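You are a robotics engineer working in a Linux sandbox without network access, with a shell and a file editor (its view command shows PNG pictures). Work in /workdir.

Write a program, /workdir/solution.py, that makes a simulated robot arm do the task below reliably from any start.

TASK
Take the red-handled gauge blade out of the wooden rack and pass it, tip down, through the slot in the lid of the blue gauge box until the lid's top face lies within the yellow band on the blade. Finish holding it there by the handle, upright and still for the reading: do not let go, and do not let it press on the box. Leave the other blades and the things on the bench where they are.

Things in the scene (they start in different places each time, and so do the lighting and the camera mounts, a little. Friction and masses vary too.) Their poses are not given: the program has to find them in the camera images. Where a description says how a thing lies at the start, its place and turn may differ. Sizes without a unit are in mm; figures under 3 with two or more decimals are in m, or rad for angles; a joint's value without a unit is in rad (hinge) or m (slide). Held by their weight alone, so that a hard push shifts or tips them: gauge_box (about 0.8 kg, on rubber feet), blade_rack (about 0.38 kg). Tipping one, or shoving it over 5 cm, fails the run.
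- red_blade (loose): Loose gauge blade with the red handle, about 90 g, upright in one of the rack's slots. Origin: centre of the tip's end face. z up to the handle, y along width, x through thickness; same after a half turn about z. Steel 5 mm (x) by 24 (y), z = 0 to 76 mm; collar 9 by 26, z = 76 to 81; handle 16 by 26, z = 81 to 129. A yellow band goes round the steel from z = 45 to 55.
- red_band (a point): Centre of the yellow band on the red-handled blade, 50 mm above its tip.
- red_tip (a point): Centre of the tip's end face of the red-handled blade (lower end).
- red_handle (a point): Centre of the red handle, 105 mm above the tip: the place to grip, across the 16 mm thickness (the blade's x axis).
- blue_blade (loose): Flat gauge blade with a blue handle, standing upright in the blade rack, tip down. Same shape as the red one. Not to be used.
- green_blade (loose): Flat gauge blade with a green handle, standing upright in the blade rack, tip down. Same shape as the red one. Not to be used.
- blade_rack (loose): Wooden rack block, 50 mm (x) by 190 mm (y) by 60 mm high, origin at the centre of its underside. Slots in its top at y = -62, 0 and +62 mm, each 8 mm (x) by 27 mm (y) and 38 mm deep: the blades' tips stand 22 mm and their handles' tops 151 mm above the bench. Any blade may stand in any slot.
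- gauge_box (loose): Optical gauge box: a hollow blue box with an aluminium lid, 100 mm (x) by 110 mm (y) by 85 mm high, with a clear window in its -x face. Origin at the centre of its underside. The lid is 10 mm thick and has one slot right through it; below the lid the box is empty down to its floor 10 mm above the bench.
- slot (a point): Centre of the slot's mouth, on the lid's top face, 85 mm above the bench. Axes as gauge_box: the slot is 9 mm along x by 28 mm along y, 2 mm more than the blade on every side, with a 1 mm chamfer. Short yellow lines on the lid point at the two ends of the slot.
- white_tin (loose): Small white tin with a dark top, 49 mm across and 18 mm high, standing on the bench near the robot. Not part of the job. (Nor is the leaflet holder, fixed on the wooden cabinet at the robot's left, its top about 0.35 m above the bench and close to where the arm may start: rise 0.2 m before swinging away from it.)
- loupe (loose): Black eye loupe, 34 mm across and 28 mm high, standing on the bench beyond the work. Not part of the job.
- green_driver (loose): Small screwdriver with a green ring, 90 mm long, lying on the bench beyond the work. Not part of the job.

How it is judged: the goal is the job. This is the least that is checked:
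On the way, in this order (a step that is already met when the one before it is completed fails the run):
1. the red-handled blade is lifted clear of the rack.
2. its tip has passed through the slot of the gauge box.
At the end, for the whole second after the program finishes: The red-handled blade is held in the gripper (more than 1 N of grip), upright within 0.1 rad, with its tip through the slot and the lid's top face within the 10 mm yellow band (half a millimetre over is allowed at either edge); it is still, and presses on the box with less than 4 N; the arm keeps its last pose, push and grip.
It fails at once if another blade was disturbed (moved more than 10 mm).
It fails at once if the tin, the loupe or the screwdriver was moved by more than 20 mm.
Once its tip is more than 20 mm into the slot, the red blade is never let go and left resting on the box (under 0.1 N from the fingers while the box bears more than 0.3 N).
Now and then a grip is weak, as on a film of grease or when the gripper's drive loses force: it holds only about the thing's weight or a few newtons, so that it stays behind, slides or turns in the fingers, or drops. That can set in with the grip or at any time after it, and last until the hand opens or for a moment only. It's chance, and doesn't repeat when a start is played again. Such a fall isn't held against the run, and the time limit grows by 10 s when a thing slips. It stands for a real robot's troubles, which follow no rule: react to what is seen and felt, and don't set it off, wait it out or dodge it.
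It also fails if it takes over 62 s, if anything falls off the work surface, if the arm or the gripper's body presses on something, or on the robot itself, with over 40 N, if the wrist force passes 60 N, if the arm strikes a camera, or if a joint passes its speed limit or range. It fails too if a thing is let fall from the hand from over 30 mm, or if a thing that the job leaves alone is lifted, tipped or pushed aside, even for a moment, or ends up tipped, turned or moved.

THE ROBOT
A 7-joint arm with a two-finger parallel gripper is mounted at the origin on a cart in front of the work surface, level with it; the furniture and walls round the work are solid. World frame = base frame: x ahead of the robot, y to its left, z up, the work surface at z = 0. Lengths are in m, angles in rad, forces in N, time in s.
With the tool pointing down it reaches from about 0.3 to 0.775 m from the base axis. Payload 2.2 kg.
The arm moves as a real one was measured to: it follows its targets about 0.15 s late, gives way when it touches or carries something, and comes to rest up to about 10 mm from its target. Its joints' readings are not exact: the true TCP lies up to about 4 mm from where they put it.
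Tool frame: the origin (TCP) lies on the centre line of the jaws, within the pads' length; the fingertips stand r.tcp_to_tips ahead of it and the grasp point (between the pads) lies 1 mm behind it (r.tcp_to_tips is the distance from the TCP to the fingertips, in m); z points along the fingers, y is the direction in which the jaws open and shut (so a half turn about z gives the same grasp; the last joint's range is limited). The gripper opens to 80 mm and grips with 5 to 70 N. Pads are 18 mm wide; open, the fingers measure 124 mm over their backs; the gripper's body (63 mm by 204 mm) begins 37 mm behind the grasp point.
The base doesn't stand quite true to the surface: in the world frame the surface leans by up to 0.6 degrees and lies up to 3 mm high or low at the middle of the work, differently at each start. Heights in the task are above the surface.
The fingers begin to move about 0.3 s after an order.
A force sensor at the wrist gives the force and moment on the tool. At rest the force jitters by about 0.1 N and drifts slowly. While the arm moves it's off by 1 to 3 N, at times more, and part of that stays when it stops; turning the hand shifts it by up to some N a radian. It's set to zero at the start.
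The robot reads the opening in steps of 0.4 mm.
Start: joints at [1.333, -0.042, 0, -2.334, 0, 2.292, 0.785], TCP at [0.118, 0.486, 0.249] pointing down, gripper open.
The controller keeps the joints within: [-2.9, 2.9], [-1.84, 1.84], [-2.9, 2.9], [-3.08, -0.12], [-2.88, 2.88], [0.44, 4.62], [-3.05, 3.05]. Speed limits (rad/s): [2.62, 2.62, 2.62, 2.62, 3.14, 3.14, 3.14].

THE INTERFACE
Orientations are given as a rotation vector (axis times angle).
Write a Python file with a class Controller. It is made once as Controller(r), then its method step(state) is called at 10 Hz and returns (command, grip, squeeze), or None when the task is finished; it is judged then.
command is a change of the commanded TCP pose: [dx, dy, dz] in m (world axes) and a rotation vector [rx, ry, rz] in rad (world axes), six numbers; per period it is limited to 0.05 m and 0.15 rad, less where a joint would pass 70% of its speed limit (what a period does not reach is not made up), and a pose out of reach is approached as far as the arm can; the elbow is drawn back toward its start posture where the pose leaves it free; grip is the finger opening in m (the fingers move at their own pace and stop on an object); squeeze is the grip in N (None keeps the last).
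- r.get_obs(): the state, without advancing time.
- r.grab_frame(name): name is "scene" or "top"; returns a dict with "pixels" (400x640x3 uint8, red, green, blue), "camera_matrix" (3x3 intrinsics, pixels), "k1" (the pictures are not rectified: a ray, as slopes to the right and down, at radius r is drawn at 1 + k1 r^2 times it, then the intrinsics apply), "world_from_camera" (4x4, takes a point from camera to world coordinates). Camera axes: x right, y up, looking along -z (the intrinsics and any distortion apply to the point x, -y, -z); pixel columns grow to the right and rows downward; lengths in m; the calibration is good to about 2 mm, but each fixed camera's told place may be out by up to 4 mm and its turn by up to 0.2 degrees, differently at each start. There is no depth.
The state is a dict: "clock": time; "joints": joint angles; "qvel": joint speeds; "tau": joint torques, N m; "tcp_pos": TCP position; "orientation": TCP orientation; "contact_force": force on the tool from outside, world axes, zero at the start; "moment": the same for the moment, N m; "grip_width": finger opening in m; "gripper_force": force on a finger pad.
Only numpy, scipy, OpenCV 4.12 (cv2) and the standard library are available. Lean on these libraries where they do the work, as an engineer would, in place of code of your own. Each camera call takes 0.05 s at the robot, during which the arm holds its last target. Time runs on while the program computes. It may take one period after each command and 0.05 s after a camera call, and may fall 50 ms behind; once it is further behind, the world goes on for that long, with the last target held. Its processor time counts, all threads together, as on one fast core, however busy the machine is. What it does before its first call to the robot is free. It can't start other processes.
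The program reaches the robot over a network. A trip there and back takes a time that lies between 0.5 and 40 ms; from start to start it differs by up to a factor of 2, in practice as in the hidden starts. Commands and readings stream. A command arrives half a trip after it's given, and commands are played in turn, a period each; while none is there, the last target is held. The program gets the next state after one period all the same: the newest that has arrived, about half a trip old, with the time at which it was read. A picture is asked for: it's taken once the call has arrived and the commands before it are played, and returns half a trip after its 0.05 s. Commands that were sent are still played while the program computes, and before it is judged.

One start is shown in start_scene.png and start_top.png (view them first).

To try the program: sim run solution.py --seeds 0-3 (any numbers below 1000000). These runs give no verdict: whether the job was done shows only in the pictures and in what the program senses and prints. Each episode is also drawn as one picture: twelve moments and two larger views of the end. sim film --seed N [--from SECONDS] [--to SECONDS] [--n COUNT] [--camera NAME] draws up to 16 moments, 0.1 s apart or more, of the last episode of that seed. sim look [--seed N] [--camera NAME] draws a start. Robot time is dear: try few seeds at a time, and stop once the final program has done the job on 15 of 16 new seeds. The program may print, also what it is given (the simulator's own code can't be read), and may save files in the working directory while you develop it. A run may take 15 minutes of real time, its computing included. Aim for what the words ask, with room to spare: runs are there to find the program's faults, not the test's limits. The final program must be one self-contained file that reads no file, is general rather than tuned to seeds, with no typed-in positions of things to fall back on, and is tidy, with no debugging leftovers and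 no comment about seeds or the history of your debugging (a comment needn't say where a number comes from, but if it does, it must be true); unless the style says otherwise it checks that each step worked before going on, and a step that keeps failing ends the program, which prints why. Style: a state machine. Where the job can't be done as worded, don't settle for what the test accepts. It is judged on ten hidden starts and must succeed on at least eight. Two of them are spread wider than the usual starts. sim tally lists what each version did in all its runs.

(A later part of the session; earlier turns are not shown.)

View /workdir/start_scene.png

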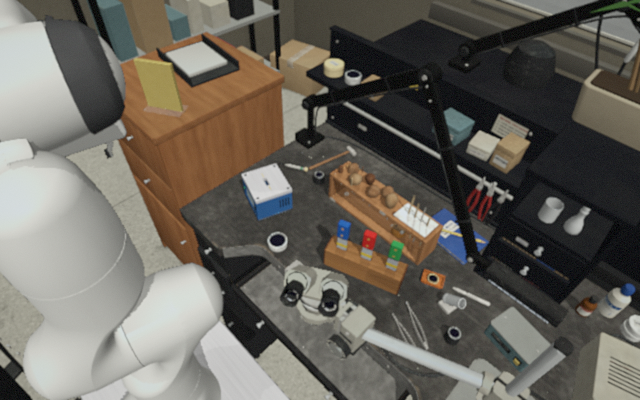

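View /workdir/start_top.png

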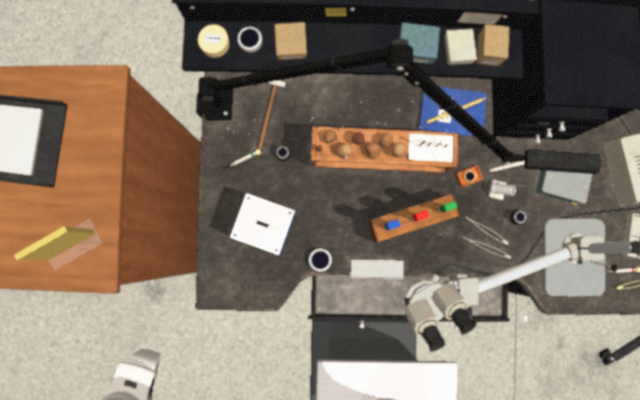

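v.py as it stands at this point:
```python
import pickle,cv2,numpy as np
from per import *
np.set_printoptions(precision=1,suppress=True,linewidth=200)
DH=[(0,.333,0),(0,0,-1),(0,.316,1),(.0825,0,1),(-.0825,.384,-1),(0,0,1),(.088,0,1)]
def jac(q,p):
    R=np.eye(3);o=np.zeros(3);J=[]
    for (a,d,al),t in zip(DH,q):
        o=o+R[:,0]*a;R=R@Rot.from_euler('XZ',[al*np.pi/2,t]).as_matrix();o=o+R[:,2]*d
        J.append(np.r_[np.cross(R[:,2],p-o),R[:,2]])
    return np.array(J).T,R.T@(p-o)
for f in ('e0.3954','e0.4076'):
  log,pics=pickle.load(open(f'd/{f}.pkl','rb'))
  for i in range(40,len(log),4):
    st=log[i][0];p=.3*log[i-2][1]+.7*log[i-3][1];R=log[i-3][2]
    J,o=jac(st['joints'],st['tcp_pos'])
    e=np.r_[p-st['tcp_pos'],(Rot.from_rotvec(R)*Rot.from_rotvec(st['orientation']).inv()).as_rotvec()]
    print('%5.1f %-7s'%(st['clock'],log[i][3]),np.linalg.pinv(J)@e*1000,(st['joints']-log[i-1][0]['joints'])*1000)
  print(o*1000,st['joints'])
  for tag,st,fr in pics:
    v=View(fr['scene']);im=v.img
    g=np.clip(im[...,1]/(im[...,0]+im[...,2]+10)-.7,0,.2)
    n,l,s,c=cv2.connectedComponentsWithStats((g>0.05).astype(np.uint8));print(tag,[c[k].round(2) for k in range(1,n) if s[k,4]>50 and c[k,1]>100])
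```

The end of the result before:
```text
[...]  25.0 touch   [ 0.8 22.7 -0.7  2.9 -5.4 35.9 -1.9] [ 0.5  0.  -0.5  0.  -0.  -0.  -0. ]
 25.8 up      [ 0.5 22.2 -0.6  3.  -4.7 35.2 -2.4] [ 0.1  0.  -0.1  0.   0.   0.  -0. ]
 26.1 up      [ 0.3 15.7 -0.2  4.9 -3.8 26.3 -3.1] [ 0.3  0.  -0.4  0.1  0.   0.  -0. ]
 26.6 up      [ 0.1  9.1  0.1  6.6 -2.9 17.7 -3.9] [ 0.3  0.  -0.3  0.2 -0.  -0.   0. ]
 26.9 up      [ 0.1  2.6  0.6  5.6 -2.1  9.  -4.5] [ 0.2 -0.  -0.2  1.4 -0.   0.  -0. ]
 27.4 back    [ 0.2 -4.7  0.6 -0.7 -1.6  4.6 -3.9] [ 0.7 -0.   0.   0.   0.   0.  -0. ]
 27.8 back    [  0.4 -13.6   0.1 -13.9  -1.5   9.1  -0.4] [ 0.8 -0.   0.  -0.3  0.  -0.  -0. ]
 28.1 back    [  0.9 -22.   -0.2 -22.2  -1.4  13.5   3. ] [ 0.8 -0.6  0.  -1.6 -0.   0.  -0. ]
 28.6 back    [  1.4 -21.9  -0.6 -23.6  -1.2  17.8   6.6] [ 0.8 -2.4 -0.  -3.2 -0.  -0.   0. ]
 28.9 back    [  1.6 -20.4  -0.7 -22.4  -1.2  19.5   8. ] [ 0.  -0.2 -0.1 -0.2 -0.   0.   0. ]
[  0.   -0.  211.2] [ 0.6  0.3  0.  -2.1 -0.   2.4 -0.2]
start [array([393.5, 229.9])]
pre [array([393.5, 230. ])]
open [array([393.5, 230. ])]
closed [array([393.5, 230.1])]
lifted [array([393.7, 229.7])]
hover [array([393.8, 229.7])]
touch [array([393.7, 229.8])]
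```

```bash
cd /workdir; cat > vision.py <<'E'
import itertools
from collections import deque

import cv2
import numpy as np
from scipy.ndimage import map_coordinates
from scipy.optimize import least_squares, nnls
from scipy.spatial.transform import Rotation as Rot
from scipy.special import expit

UP = np.array([0.0, 0.0, 1.0])

# The things, in m.
LID_Z = 0.085
SLOT_HALF = (0.0048, 0.0143)
SCREWS = np.array([[x, y, 0.0] for x in (-0.042, 0.042) for y in (-0.047, 0.047)])
RACK_Z = 0.060
RACK_PITCH = 0.062
RACKED_TIP_Z = 0.022
BLADE_LENGTH = 0.129
BAND_Z = 0.050
GRIP_Z = 0.105
HANDLE_THICKNESS = 0.016


def turn(yaw):
    return Rot.from_rotvec(yaw * UP)


def fold(angle):
    """The equivalent, after half turns, that lies nearest to zero."""
    return (angle + np.pi / 2) % np.pi - np.pi / 2


def cuboid(half_x, half_y, low, high):
    return np.array(list(itertools.product((-half_x, half_x), (-half_y, half_y), (low, high))))


class View:
    """A picture, with the geometry of the camera that took it."""

    def __init__(self, frames):
        first = frames[0]
        self.rgb = np.mean([f["pixels"] for f in frames], axis=0, dtype=np.float32)
        self.matrix, self.k1 = first["camera_matrix"], first["k1"]
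        self.axes = first["world_from_camera"][:3, :3] * [1, -1, -1]
        self.eye = first["world_from_camera"][:3, 3]

    def project(self, points):
        local = (points - self.eye) @ self.axes
        slope = local[..., :2] / local[..., 2:]
        slope = slope * (1 + self.k1 * np.sum(slope**2, axis=-1, keepdims=True))
        return slope * np.diag(self.matrix)[:2] + self.matrix[:2, 2]

    def on_plane(self, pixels, z):
        pixels = np.asarray(pixels, float).reshape(-1, 1, 2)
        slope = cv2.undistortPoints(pixels, self.matrix, np.array([self.k1, 0, 0, 0]))[:, 0]
        rays = np.c_[slope, np.ones(len(slope))] @ self.axes.T
        return self.eye + rays * (z - self.eye[2]) / rays[:, 2:]

    def sample(self, image, points):
        return map_coordinates(image, self.project(points).T[::-1], order=1)


class Patch:
    """The part of a view round some points, in which convex solids can be drawn."""

    def __init__(self, view, points, margin):
        self.view = view
        pixels = view.project(points)
        size = view.rgb.shape[1::-1]
        low = np.clip(pixels.min(0) - margin, 0, np.subtract(size, 2)).astype(int)
        high = np.clip(pixels.max(0) + margin, low + 2, size).astype(int)
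        self.window = np.s_[low[1]:high[1], low[0]:high[0]]
        self.origin = low
        rows, cols = np.mgrid[:high[1] - low[1], :high[0] - low[0]]
        self.shape = rows.shape
        self.grid = np.stack([cols.ravel(), rows.ravel(), np.ones(rows.size)]).astype(np.float32)

    def draw(self, points, softness=0.4):
        """How much of each pixel the points' convex hull covers; smooth in the points."""
        pixels = (self.view.project(points) - self.origin).astype(np.float32)
        hull = cv2.convexHull(pixels)[:, 0]
        edges = np.roll(hull, -1, axis=0) - hull
        inward = edges[:, ::-1] * np.float32([-1, 1]) / np.linalg.norm(edges, axis=1)[:, None]
        depth = (np.c_[inward, -np.sum(inward * hull, axis=1)] @ self.grid).min(0)
        return np.clip(0.5 + depth / (2.5 * softness), 0, 1).reshape(self.shape)


def blur(image, sigma):
    return cv2.GaussianBlur(image, (0, 0), sigma)


def explain(layers, image):
    """Residual and strengths of the best non-negative mix of layers for an image."""
    basis = np.stack([layer.ravel() for layer in layers], axis=1).astype(float)
    strengths = nnls(basis, image.ravel())[0]
    return basis @ strengths - image.ravel(), strengths


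def blobs(mask, smallest, largest):
    count, labels, stats, _ = cv2.connectedComponentsWithStats(mask.astype(np.uint8))
    for k in range(1, count):
        left, top, width, height, area = stats[k]
        if smallest <= area <= largest:
            yield np.argwhere(labels[top:top + height, left:left + width] == k)[:, ::-1] + [left, top]


def long_axis_yaw(points):
    """Yaw of a frame whose y axis runs along a cloud of points."""
    along = np.linalg.svd(points[:, :2] - points[:, :2].mean(0), full_matrices=False)[2][0]
    return fold(np.arctan2(-along[0], along[1]))


def dark_marks(view):
    """How much darker each pixel is than its surroundings, whether in light or shade."""
    grey = view.rgb.mean(axis=2)
    around = cv2.morphologyEx(grey, cv2.MORPH_CLOSE, cv2.getStructuringElement(cv2.MORPH_ELLIPSE, (9, 9)))
    return (around - grey) / (around + 10)


def fit_lid(view, centre, yaw, z=LID_Z):
    """Refine the lid's pose on its slot and screws: centre, yaw, share of the marks explained."""
    patch = Patch(view, centre + turn(yaw).apply(SCREWS), 9)
    marks = dark_marks(view)[patch.window]
    slot, screw = cuboid(*SLOT_HALF, 0, 0), cuboid(0.0025, 0.0025, 0, 0)

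    def layers(x):
        at, rot = np.r_[x[:2] / 1000, z], turn(x[2] / 100)
        return [patch.draw(at + rot.apply(part)) for part in (slot, *(screw + s for s in SCREWS))]

    x = np.r_[centre[:2] * 1000, yaw * 100]
    for sigma, reach in ((2.0, 9), (0.5, 5)):
        near = cv2.dilate(sum(layers(x)), np.ones((reach, reach))) > 0.3
        image = blur(marks, sigma)[near]

        def misfit(step):
            return explain([blur(l, np.hypot(sigma, 0.7))[near] for l in layers(x + step - 1)], image)[0]

        fit = least_squares(misfit, np.ones(3), diff_step=0.02, x_scale=2.0, max_nfev=10, ftol=1e-3)
        x = x + fit.x - 1
    return np.r_[x[:2] / 1000, z], fold(x[2] / 100), 1 - 2 * fit.cost / np.sum(image**2)


def find_lid(top):
    """The slot's centre and yaw in the top view: a dark bar amid a pale plate with four screws."""
    marks = dark_marks(top)
    pale = 2 * top.rgb.min(axis=2) - top.rgb.max(axis=2)
    plate = np.array([[x, y, 0] for x in (-0.04, -0.02, 0.02, 0.04) for y in (-0.036, -0.012, 0.012, 0.036)])
    candidates = []
    for pixels in blobs(marks > 0.3, 25, 110):
        points = top.on_plane(pixels, LID_Z)
        centre, yaw = points.mean(0), long_axis_yaw(points)
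        width, length, _ = np.ptp(turn(-yaw).apply(points), axis=0)
        if 0.020 < length < 0.036 and width < 0.015:
            paleness = np.percentile(top.sample(pale, centre + turn(yaw).apply(plate)), 20)
            candidates.append((paleness, centre, yaw))
    for _, centre, yaw in sorted(candidates, key=lambda c: -c[0])[:3]:
        centre, yaw, explained = fit_lid(top, centre, yaw)
        if explained > 0.8 and np.median(top.sample(marks, centre + turn(yaw).apply(SCREWS))) > 0.08:
            return centre, yaw
    return None


def colour_excess(rgb, channel):
    """By how much one colour channel exceeds both others, as a share of it."""
    rest = np.delete(rgb, channel, axis=2).max(axis=2)
    return (rgb[..., channel] - rest) / (rgb[..., channel] + 15)


def handle_tops(top, channel, threshold):
    """Centres of the upper faces of whatever looks like an upright handle of one colour."""
    excess = colour_excess(top.rgb, channel)
    for pixels in blobs(excess > threshold, 35, 220):
        vivid = (excess * top.rgb[..., channel])[pixels[:, 1], pixels[:, 0]]
        weights = np.clip(vivid / np.percentile(vivid, 90) - 0.55, 0, 0.3)
        yield top.on_plane(np.average(pixels, axis=0, weights=weights), RACKED_TIP_Z + BLADE_LENGTH)[0]


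def find_racked_blade(top):
    """Tip and yaw of the red blade, recognised as one of three evenly spaced handles in a row."""
    best, least = None, 0.014
    for trio in itertools.product(handle_tops(top, 0, 0.5), handle_tops(top, 1, 0.25), handle_tops(top, 2, 0.3)):
        row = np.array(trio)
        yaw = long_axis_yaw(row)
        across, along, _ = turn(-yaw).apply(row - row.mean(0)).T
        error = np.hypot(np.ptp(across), np.linalg.norm(np.sort(along) - RACK_PITCH * np.arange(-1, 2)))
        if error < least:
            best, least = (row[0] - BLADE_LENGTH * UP, yaw), error
    return best
E
cat > v.py <<'E'
import pickle,time
from vision import *
import vision
np.set_printoptions(precision=1,suppress=True,linewidth=200)
out=[]
for i in range(10):
    D=pickle.load(open(f'd/s{i}.pkl','rb'))
    t,s=View(D[1]['top'][:2]),View(D[1]['scene'][:2])
    t0=time.process_time()
    c,y=find_lid(t);t1=time.process_time();b=find_racked_blade(t);t2=time.process_time()
    c2,y2,q=fit_lid(s,c,y);t3=time.process_time()
    print(i,c*1000,'%.1f'%np.degrees(y),(c2-c)*1000,'%.2f %.2f %.2f'%(np.degrees(y2-y),q,fit_lid(t,c,y)[2]),b[0]*1000,'%.1f'%np.degrees(b[1]),np.array([t1-t0,t2-t1,t3-t2])*1000)
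    g=np.stack(np.meshgrid(np.arange(-60,60.1,.4),np.arange(-65,65.1,.4),[0],indexing='ij'),-1).reshape(-1,3)/1000
    col=[]
    for v,cc,yy in((t,c,y),(s,c2,y2)):
        im=v.sample(v.rgb.mean(2),cc+turn(yy).apply(g)).reshape(301,326).astype(np.uint8);im=cv2.cvtColor(im,cv2.COLOR_GRAY2BGR)
        for p in [*SCREWS,np.zeros(3)]: cv2.circle(im,(int(p[1]*2500+162.5),int(p[0]*2500+150)),1,(0,0,255),-1)
        cv2.rectangle(im,(25,25),(300,275),(0,255,0));col.append(im)
    out.append(np.vstack(col))
cv2.imwrite('pics/a.png',np.vstack([np.hstack(out[:5]),np.hstack(out[5:])]))
E
OMP_NUM_THREADS=1 python3 v.py
```

View /workdir/pics/a.png

```text
0 [472.5 337.8  85. ] 4.8 [-0.9  4.4  0. ] -0.09 0.97 0.91 [451.4  27.3  22. ] 29.5 [56.1 37.9 26.6]
1 [415.2 257.1  85. ] 3.6 [ 3.9 -4.4  0. ] -0.03 0.93 0.98 [449.2  76.   22. ] 5.6 [58.1 34.3 31.1]
2 [466.7 -28.2  85. ] -16.4 [-6.6  1.7  0. ] 0.03 0.95 0.96 [422.7 325.8  22. ] -29.1 [51.7 33.3 25.5]
3 [469.  -47.7  85. ] -5.1 [-1.8  2.4  0. ] -0.07 0.96 0.94 [439.1 365.   22. ] 39.5 [48.5 34.7 23.9]
4 [482.6 -43.9  85. ] -16.8 [4.3 0.6 0. ] 0.09 0.96 0.93 [487.4 209.2  22. ] -10.7 [49.5 33.8 25.4]
Traceback (most recent call last):
  File "/workdir/v.py", line 10, in <module>
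    c,y=find_lid(t);t1=time.process_time();b=find_racked_blade(t);t2=time.process_time()
    ^^^
TypeError: cannot unpack non-iterable NoneType object
```

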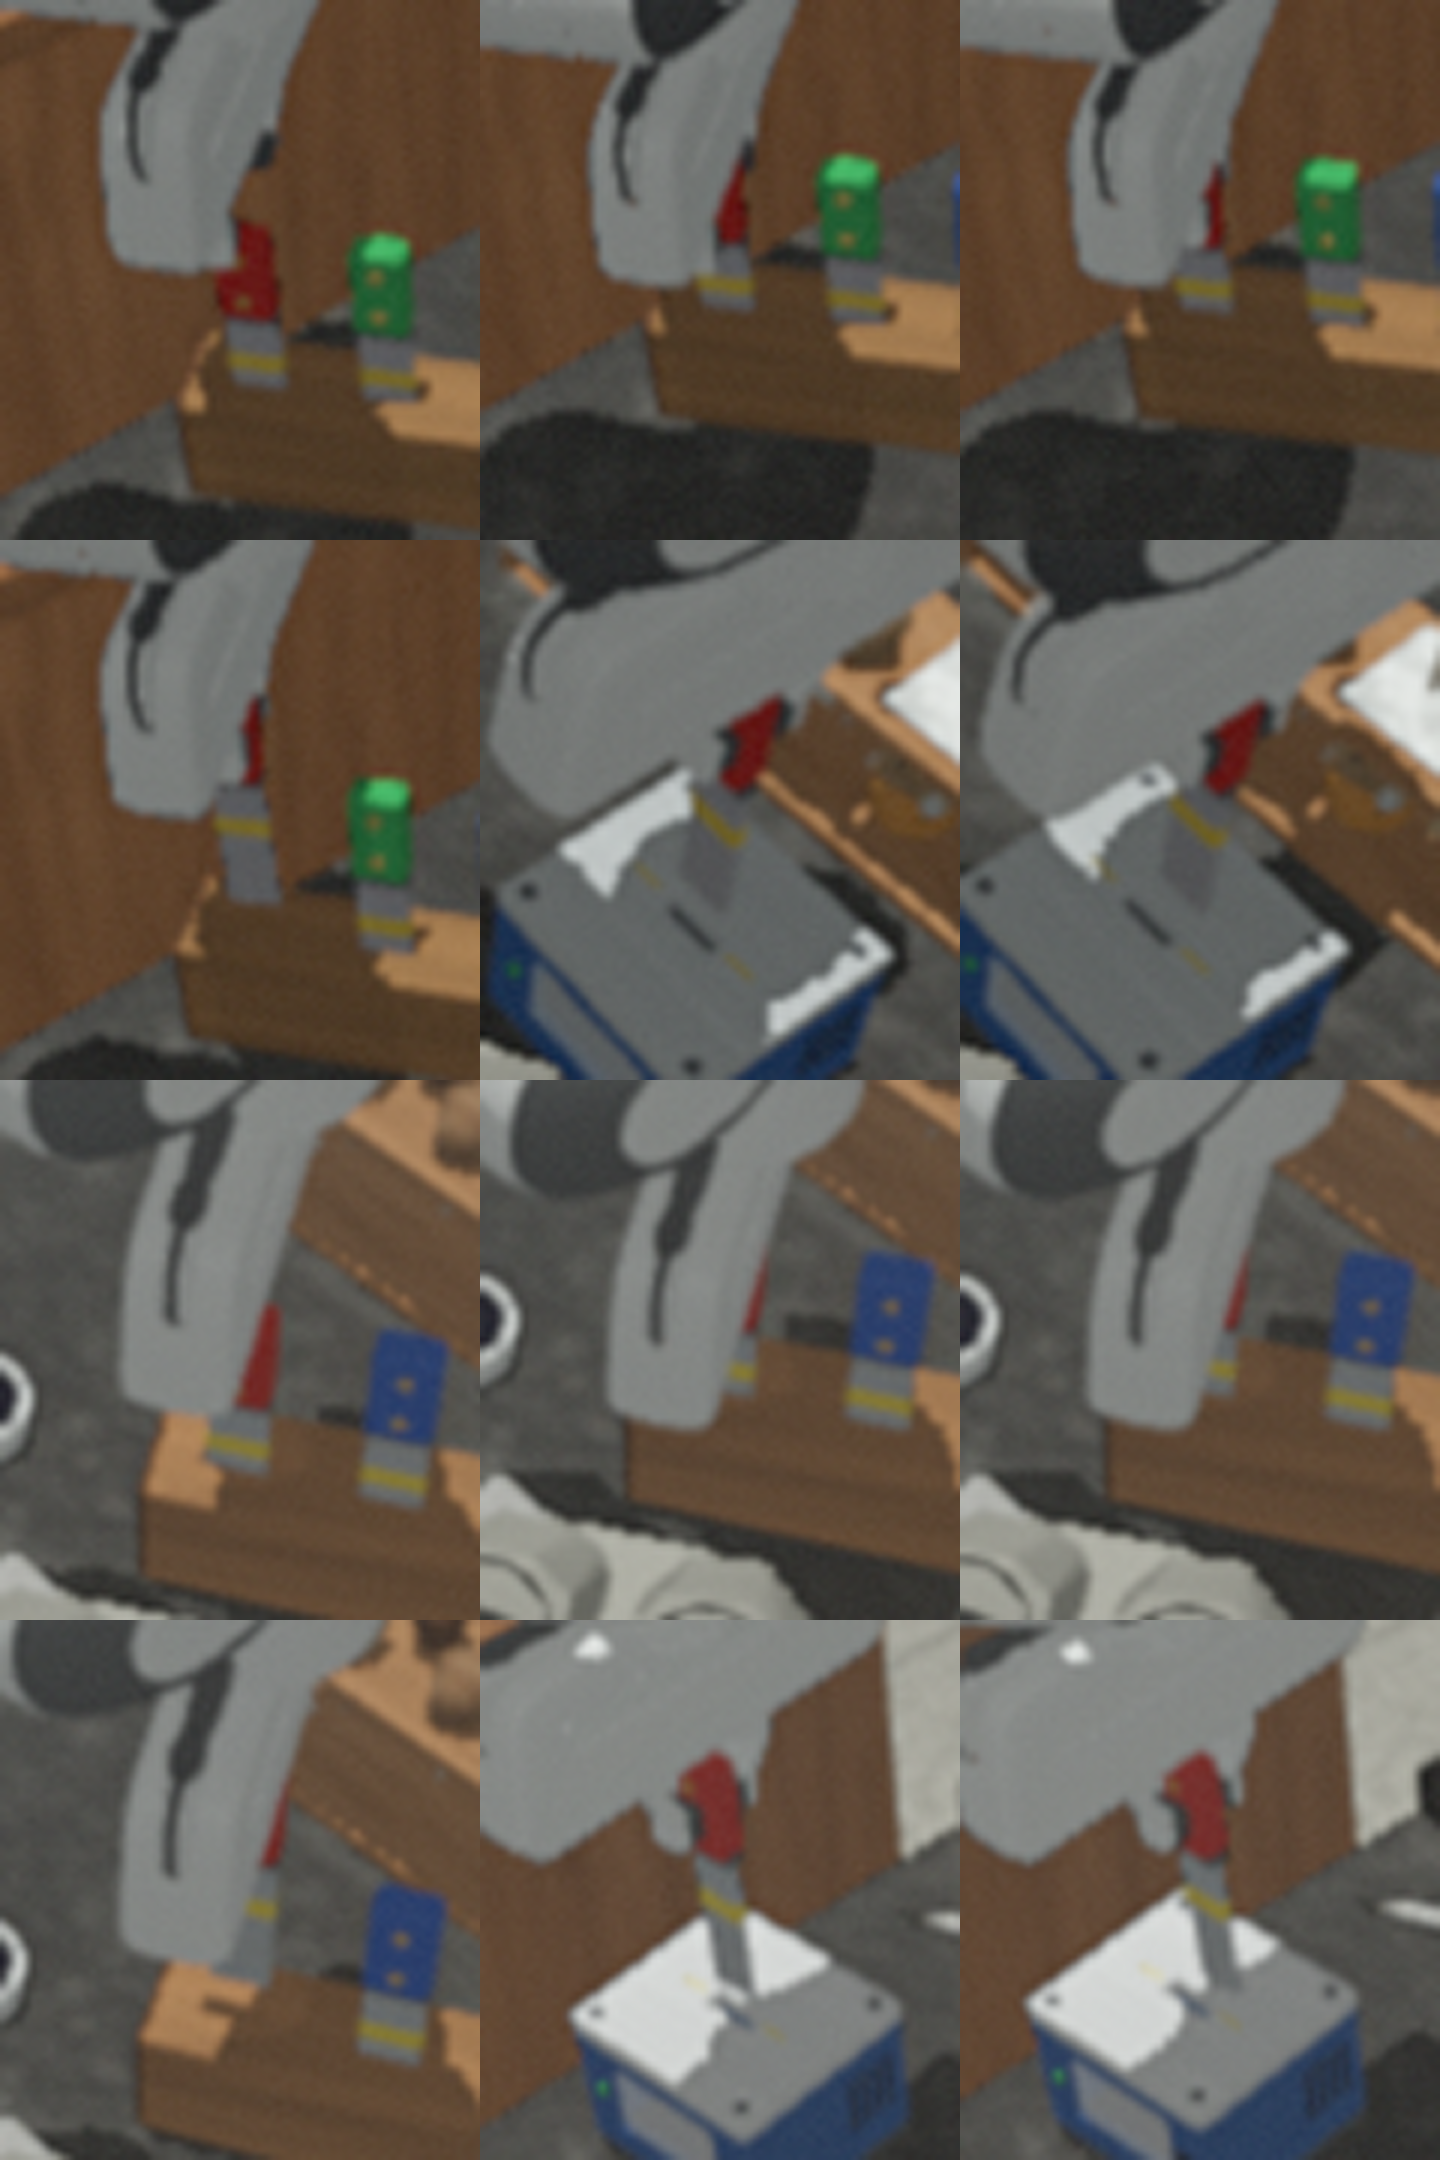

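```bash
cd /workdir; sed 's/^        if explained > 0.8.*/        print("   ",_,centre*1000,explained,top.sample(marks, centre + turn(yaw).apply(SCREWS))*100,len(candidates))/; s/^            return centre, yaw$//' vision.py > vv.py; cat > v2.py <<'E'
import pickle
from vv import *
np.set_printoptions(precision=1,suppress=True,linewidth=200)
for i in range(10):
    D=pickle.load(open(f'd/s{i}.pkl','rb'));print(i);t=View(D[1]['top'][:2]);find_lid(t)
    m=dark_marks(t)
    for p in blobs(m>.3,15,150):
        P=t.on_plane(p,.085)
        if t.rgb[int(p[:,1].mean())-8,int(p[:,0].mean())].min()>220 and t.rgb[int(p[:,1].mean())+8,int(p[:,0].mean())].min()>220: print('     blob',len(p),np.ptp(turn(-long_axis_yaw(P)).apply(P),axis=0)*1000,m[p[:,1],p[:,0]].max())
E
python3 v2.py
```

```text
0
    253.0 [472.5 337.8  85. ] 0.9104580863260718 [14.8 19.8 19.8 14.8] 6
    79.05427 [ 322.1 -281.9   85. ] 0.8298326520995338 [ 0.7  6.5  0.4 14.7] 6
    63.46033 [ 479.  -257.9   85. ] 0.6711493881638231 [26.7  0.2  3.6  3.4] 6
     blob 34 [ 4.9 24.   0. ] 0.658675
     blob 47 [ 9.6 23.5  0. ] 0.55114007
1
    216.42705 [415.2 257.1  85. ] 0.9782637064460864 [23.1 26.2 25.4 24.2] 10
    102.81784 [ 188.7 -470.3   85. ] 0.5181879987624938 [34.   2.4  4.1  0.6] 10
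    102.804115 [294.5 -24.4  85. ] 0.6719144368335379 [21.9  1.1 16.2  1. ] 10
     blob 44 [ 7.4 25.8  0. ] 0.6523778
     blob 52 [10.4 24.8  0. ] 0.573019
2
    236.20335 [466.7 -28.2  85. ] 0.9625776461694941 [22.  21.3 21.6 21. ] 21
    125.35591 [112.5 568.2  85. ] 0.8210997870816368 [ 0.   6.1 39.8  3.2] 21
    114.952805 [ 173.8 -483.9   85. ] 0.4472109975140479 [15.1  4.   0.6  0.7] 21
     blob 41 [ 7.9 24.1  0. ] 0.66093856
     blob 49 [10.4 23.9  0. ] 0.56155366
3
    252.0 [469.  -47.7  85. ] 0.941374800951821 [23.7 20.9 28.5 24.1] 13
    143.98697 [293.1 -31.   85. ] 0.7072380277159493 [1.2 0.9 4.2 1.6] 13
    130.62888 [ 185.  -485.5   85. ] 0.3386367138934391 [0.1 2.4 1.1 1.1] 13
     blob 35 [ 6.7 22.3  0. ] 0.6421319
4
    251.0 [482.6 -43.9  85. ] 0.9255878821686331 [21.6 19.2 21.4 15.1] 7
    147.79507 [ 184.1 -474.2   85. ] 0.49832700814917164 [32.4  2.3  4.2  0.3] 7
    22.562141 [717.3 391.8  85. ] 0.6091845948432932 [47.7  0.5  0.   0.6] 7
     blob 33 [ 6.2 23.2  0. ] 0.63653725
5
    251.06503 [453.9 -36.8  85. ] 0.6618559909764969 [18.  22.7 19.3 14.9] 15
    153.61345 [ 177.8 -476.1   85. ] 0.4860134723264774 [37.2  3.1  4.7  0.1] 15
    125.928085 [292.8 -27.3  85. ] 0.6258599926222601 [ 8.4  0.   8.2 41.1] 15
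     blob 34 [ 6.6 22.9  0. ] 0.63318497
     blob 53 [12.5 24.5  0. ] 0.43645483
     blob 48 [ 9.8 23.4  0. ] 0.5070876
6
    246.16504 [447. -11.  85.] 0.6669438805738971 [ 0.  46.   0.   0.1] 9
    146.4531 [105.2 565.5  85. ] 0.8211015083344889 [24.4  0.  41.2  0.2] 9
    73.87691 [ 478.7 -263.2   85. ] 0.5896338673489847 [20.5  5.7  0.4  6. ] 9
     blob 36 [ 6.7 24.4  0. ] 0.5575049
     blob 45 [ 9.7 23.7  0. ] 0.45954904
7
    251.84332 [380.8 320.9  85. ] 0.9535496963693756 [23.7 19.9 22.5 25.4] 17
    161.39671 [ 171.8 -112.5   85. ] 0.6526681480782557 [ 3.2  0.3  3.  25.7] 17
    139.7972 [ 196.3 -467.9   85. ] 0.47637464200902324 [39.   2.1  4.1  2. ] 17
     blob 41 [ 7.1 24.7  0. ] 0.6743295
     blob 50 [10.  23.2  0. ] 0.5408764
8
    253.0 [462.5  42.9  85. ] 0.9046624543467726 [12.8 12.9 17.3 13.2] 13
    168.86339 [ 176.7 -475.4   85. ] 0.5590926947530439 [2.3 0.  1.3 0.1] 13
    47.149773 [ 256.  -112.8   85. ] 0.8228619437290001 [ 7.1  0.   0.  12.3] 13
     blob 25 [ 4.7 22.2  0. ] 0.4706254
9
    250.0 [525.6 277.9  85. ] 0.9484653277941202 [21.6 23.5 19.7 20.3] 12
    137.69556 [116.7 564.7  85. ] 0.8456334991063889 [ 0.   0.  44.   2.1] 12
    135.68172 [ 180.2 -480.8   85. ] 0.6444653502220743 [0.  0.7 3.2 0.3] 12
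     blob 39 [ 7. 25.  0.] 0.646833
     blob 43 [ 9.1 23.4  0. ] 0.44940865
Traceback (most recent call last):
  File "/workdir/v2.py", line 9, in <module>
    if t.rgb[int(p[:,1].mean())-8,int(p[:,0].mean())].min()>220 and t.rgb[int(p[:,1].mean())+8,int(p[:,0].mean())].min()>220: print('     blob',len(p),np.ptp(turn(-long_axis_yaw(P)).apply(P),axis=0)*1000,m[p[:,1],p[:,0]].max())
                                                                    ~~~~~^^^^^^^^^^^^^^^^^^^^^^^^^^^^^^^^^^^^^^^^^
IndexError: index 406 is out of bounds for axis 0 with size 400
```

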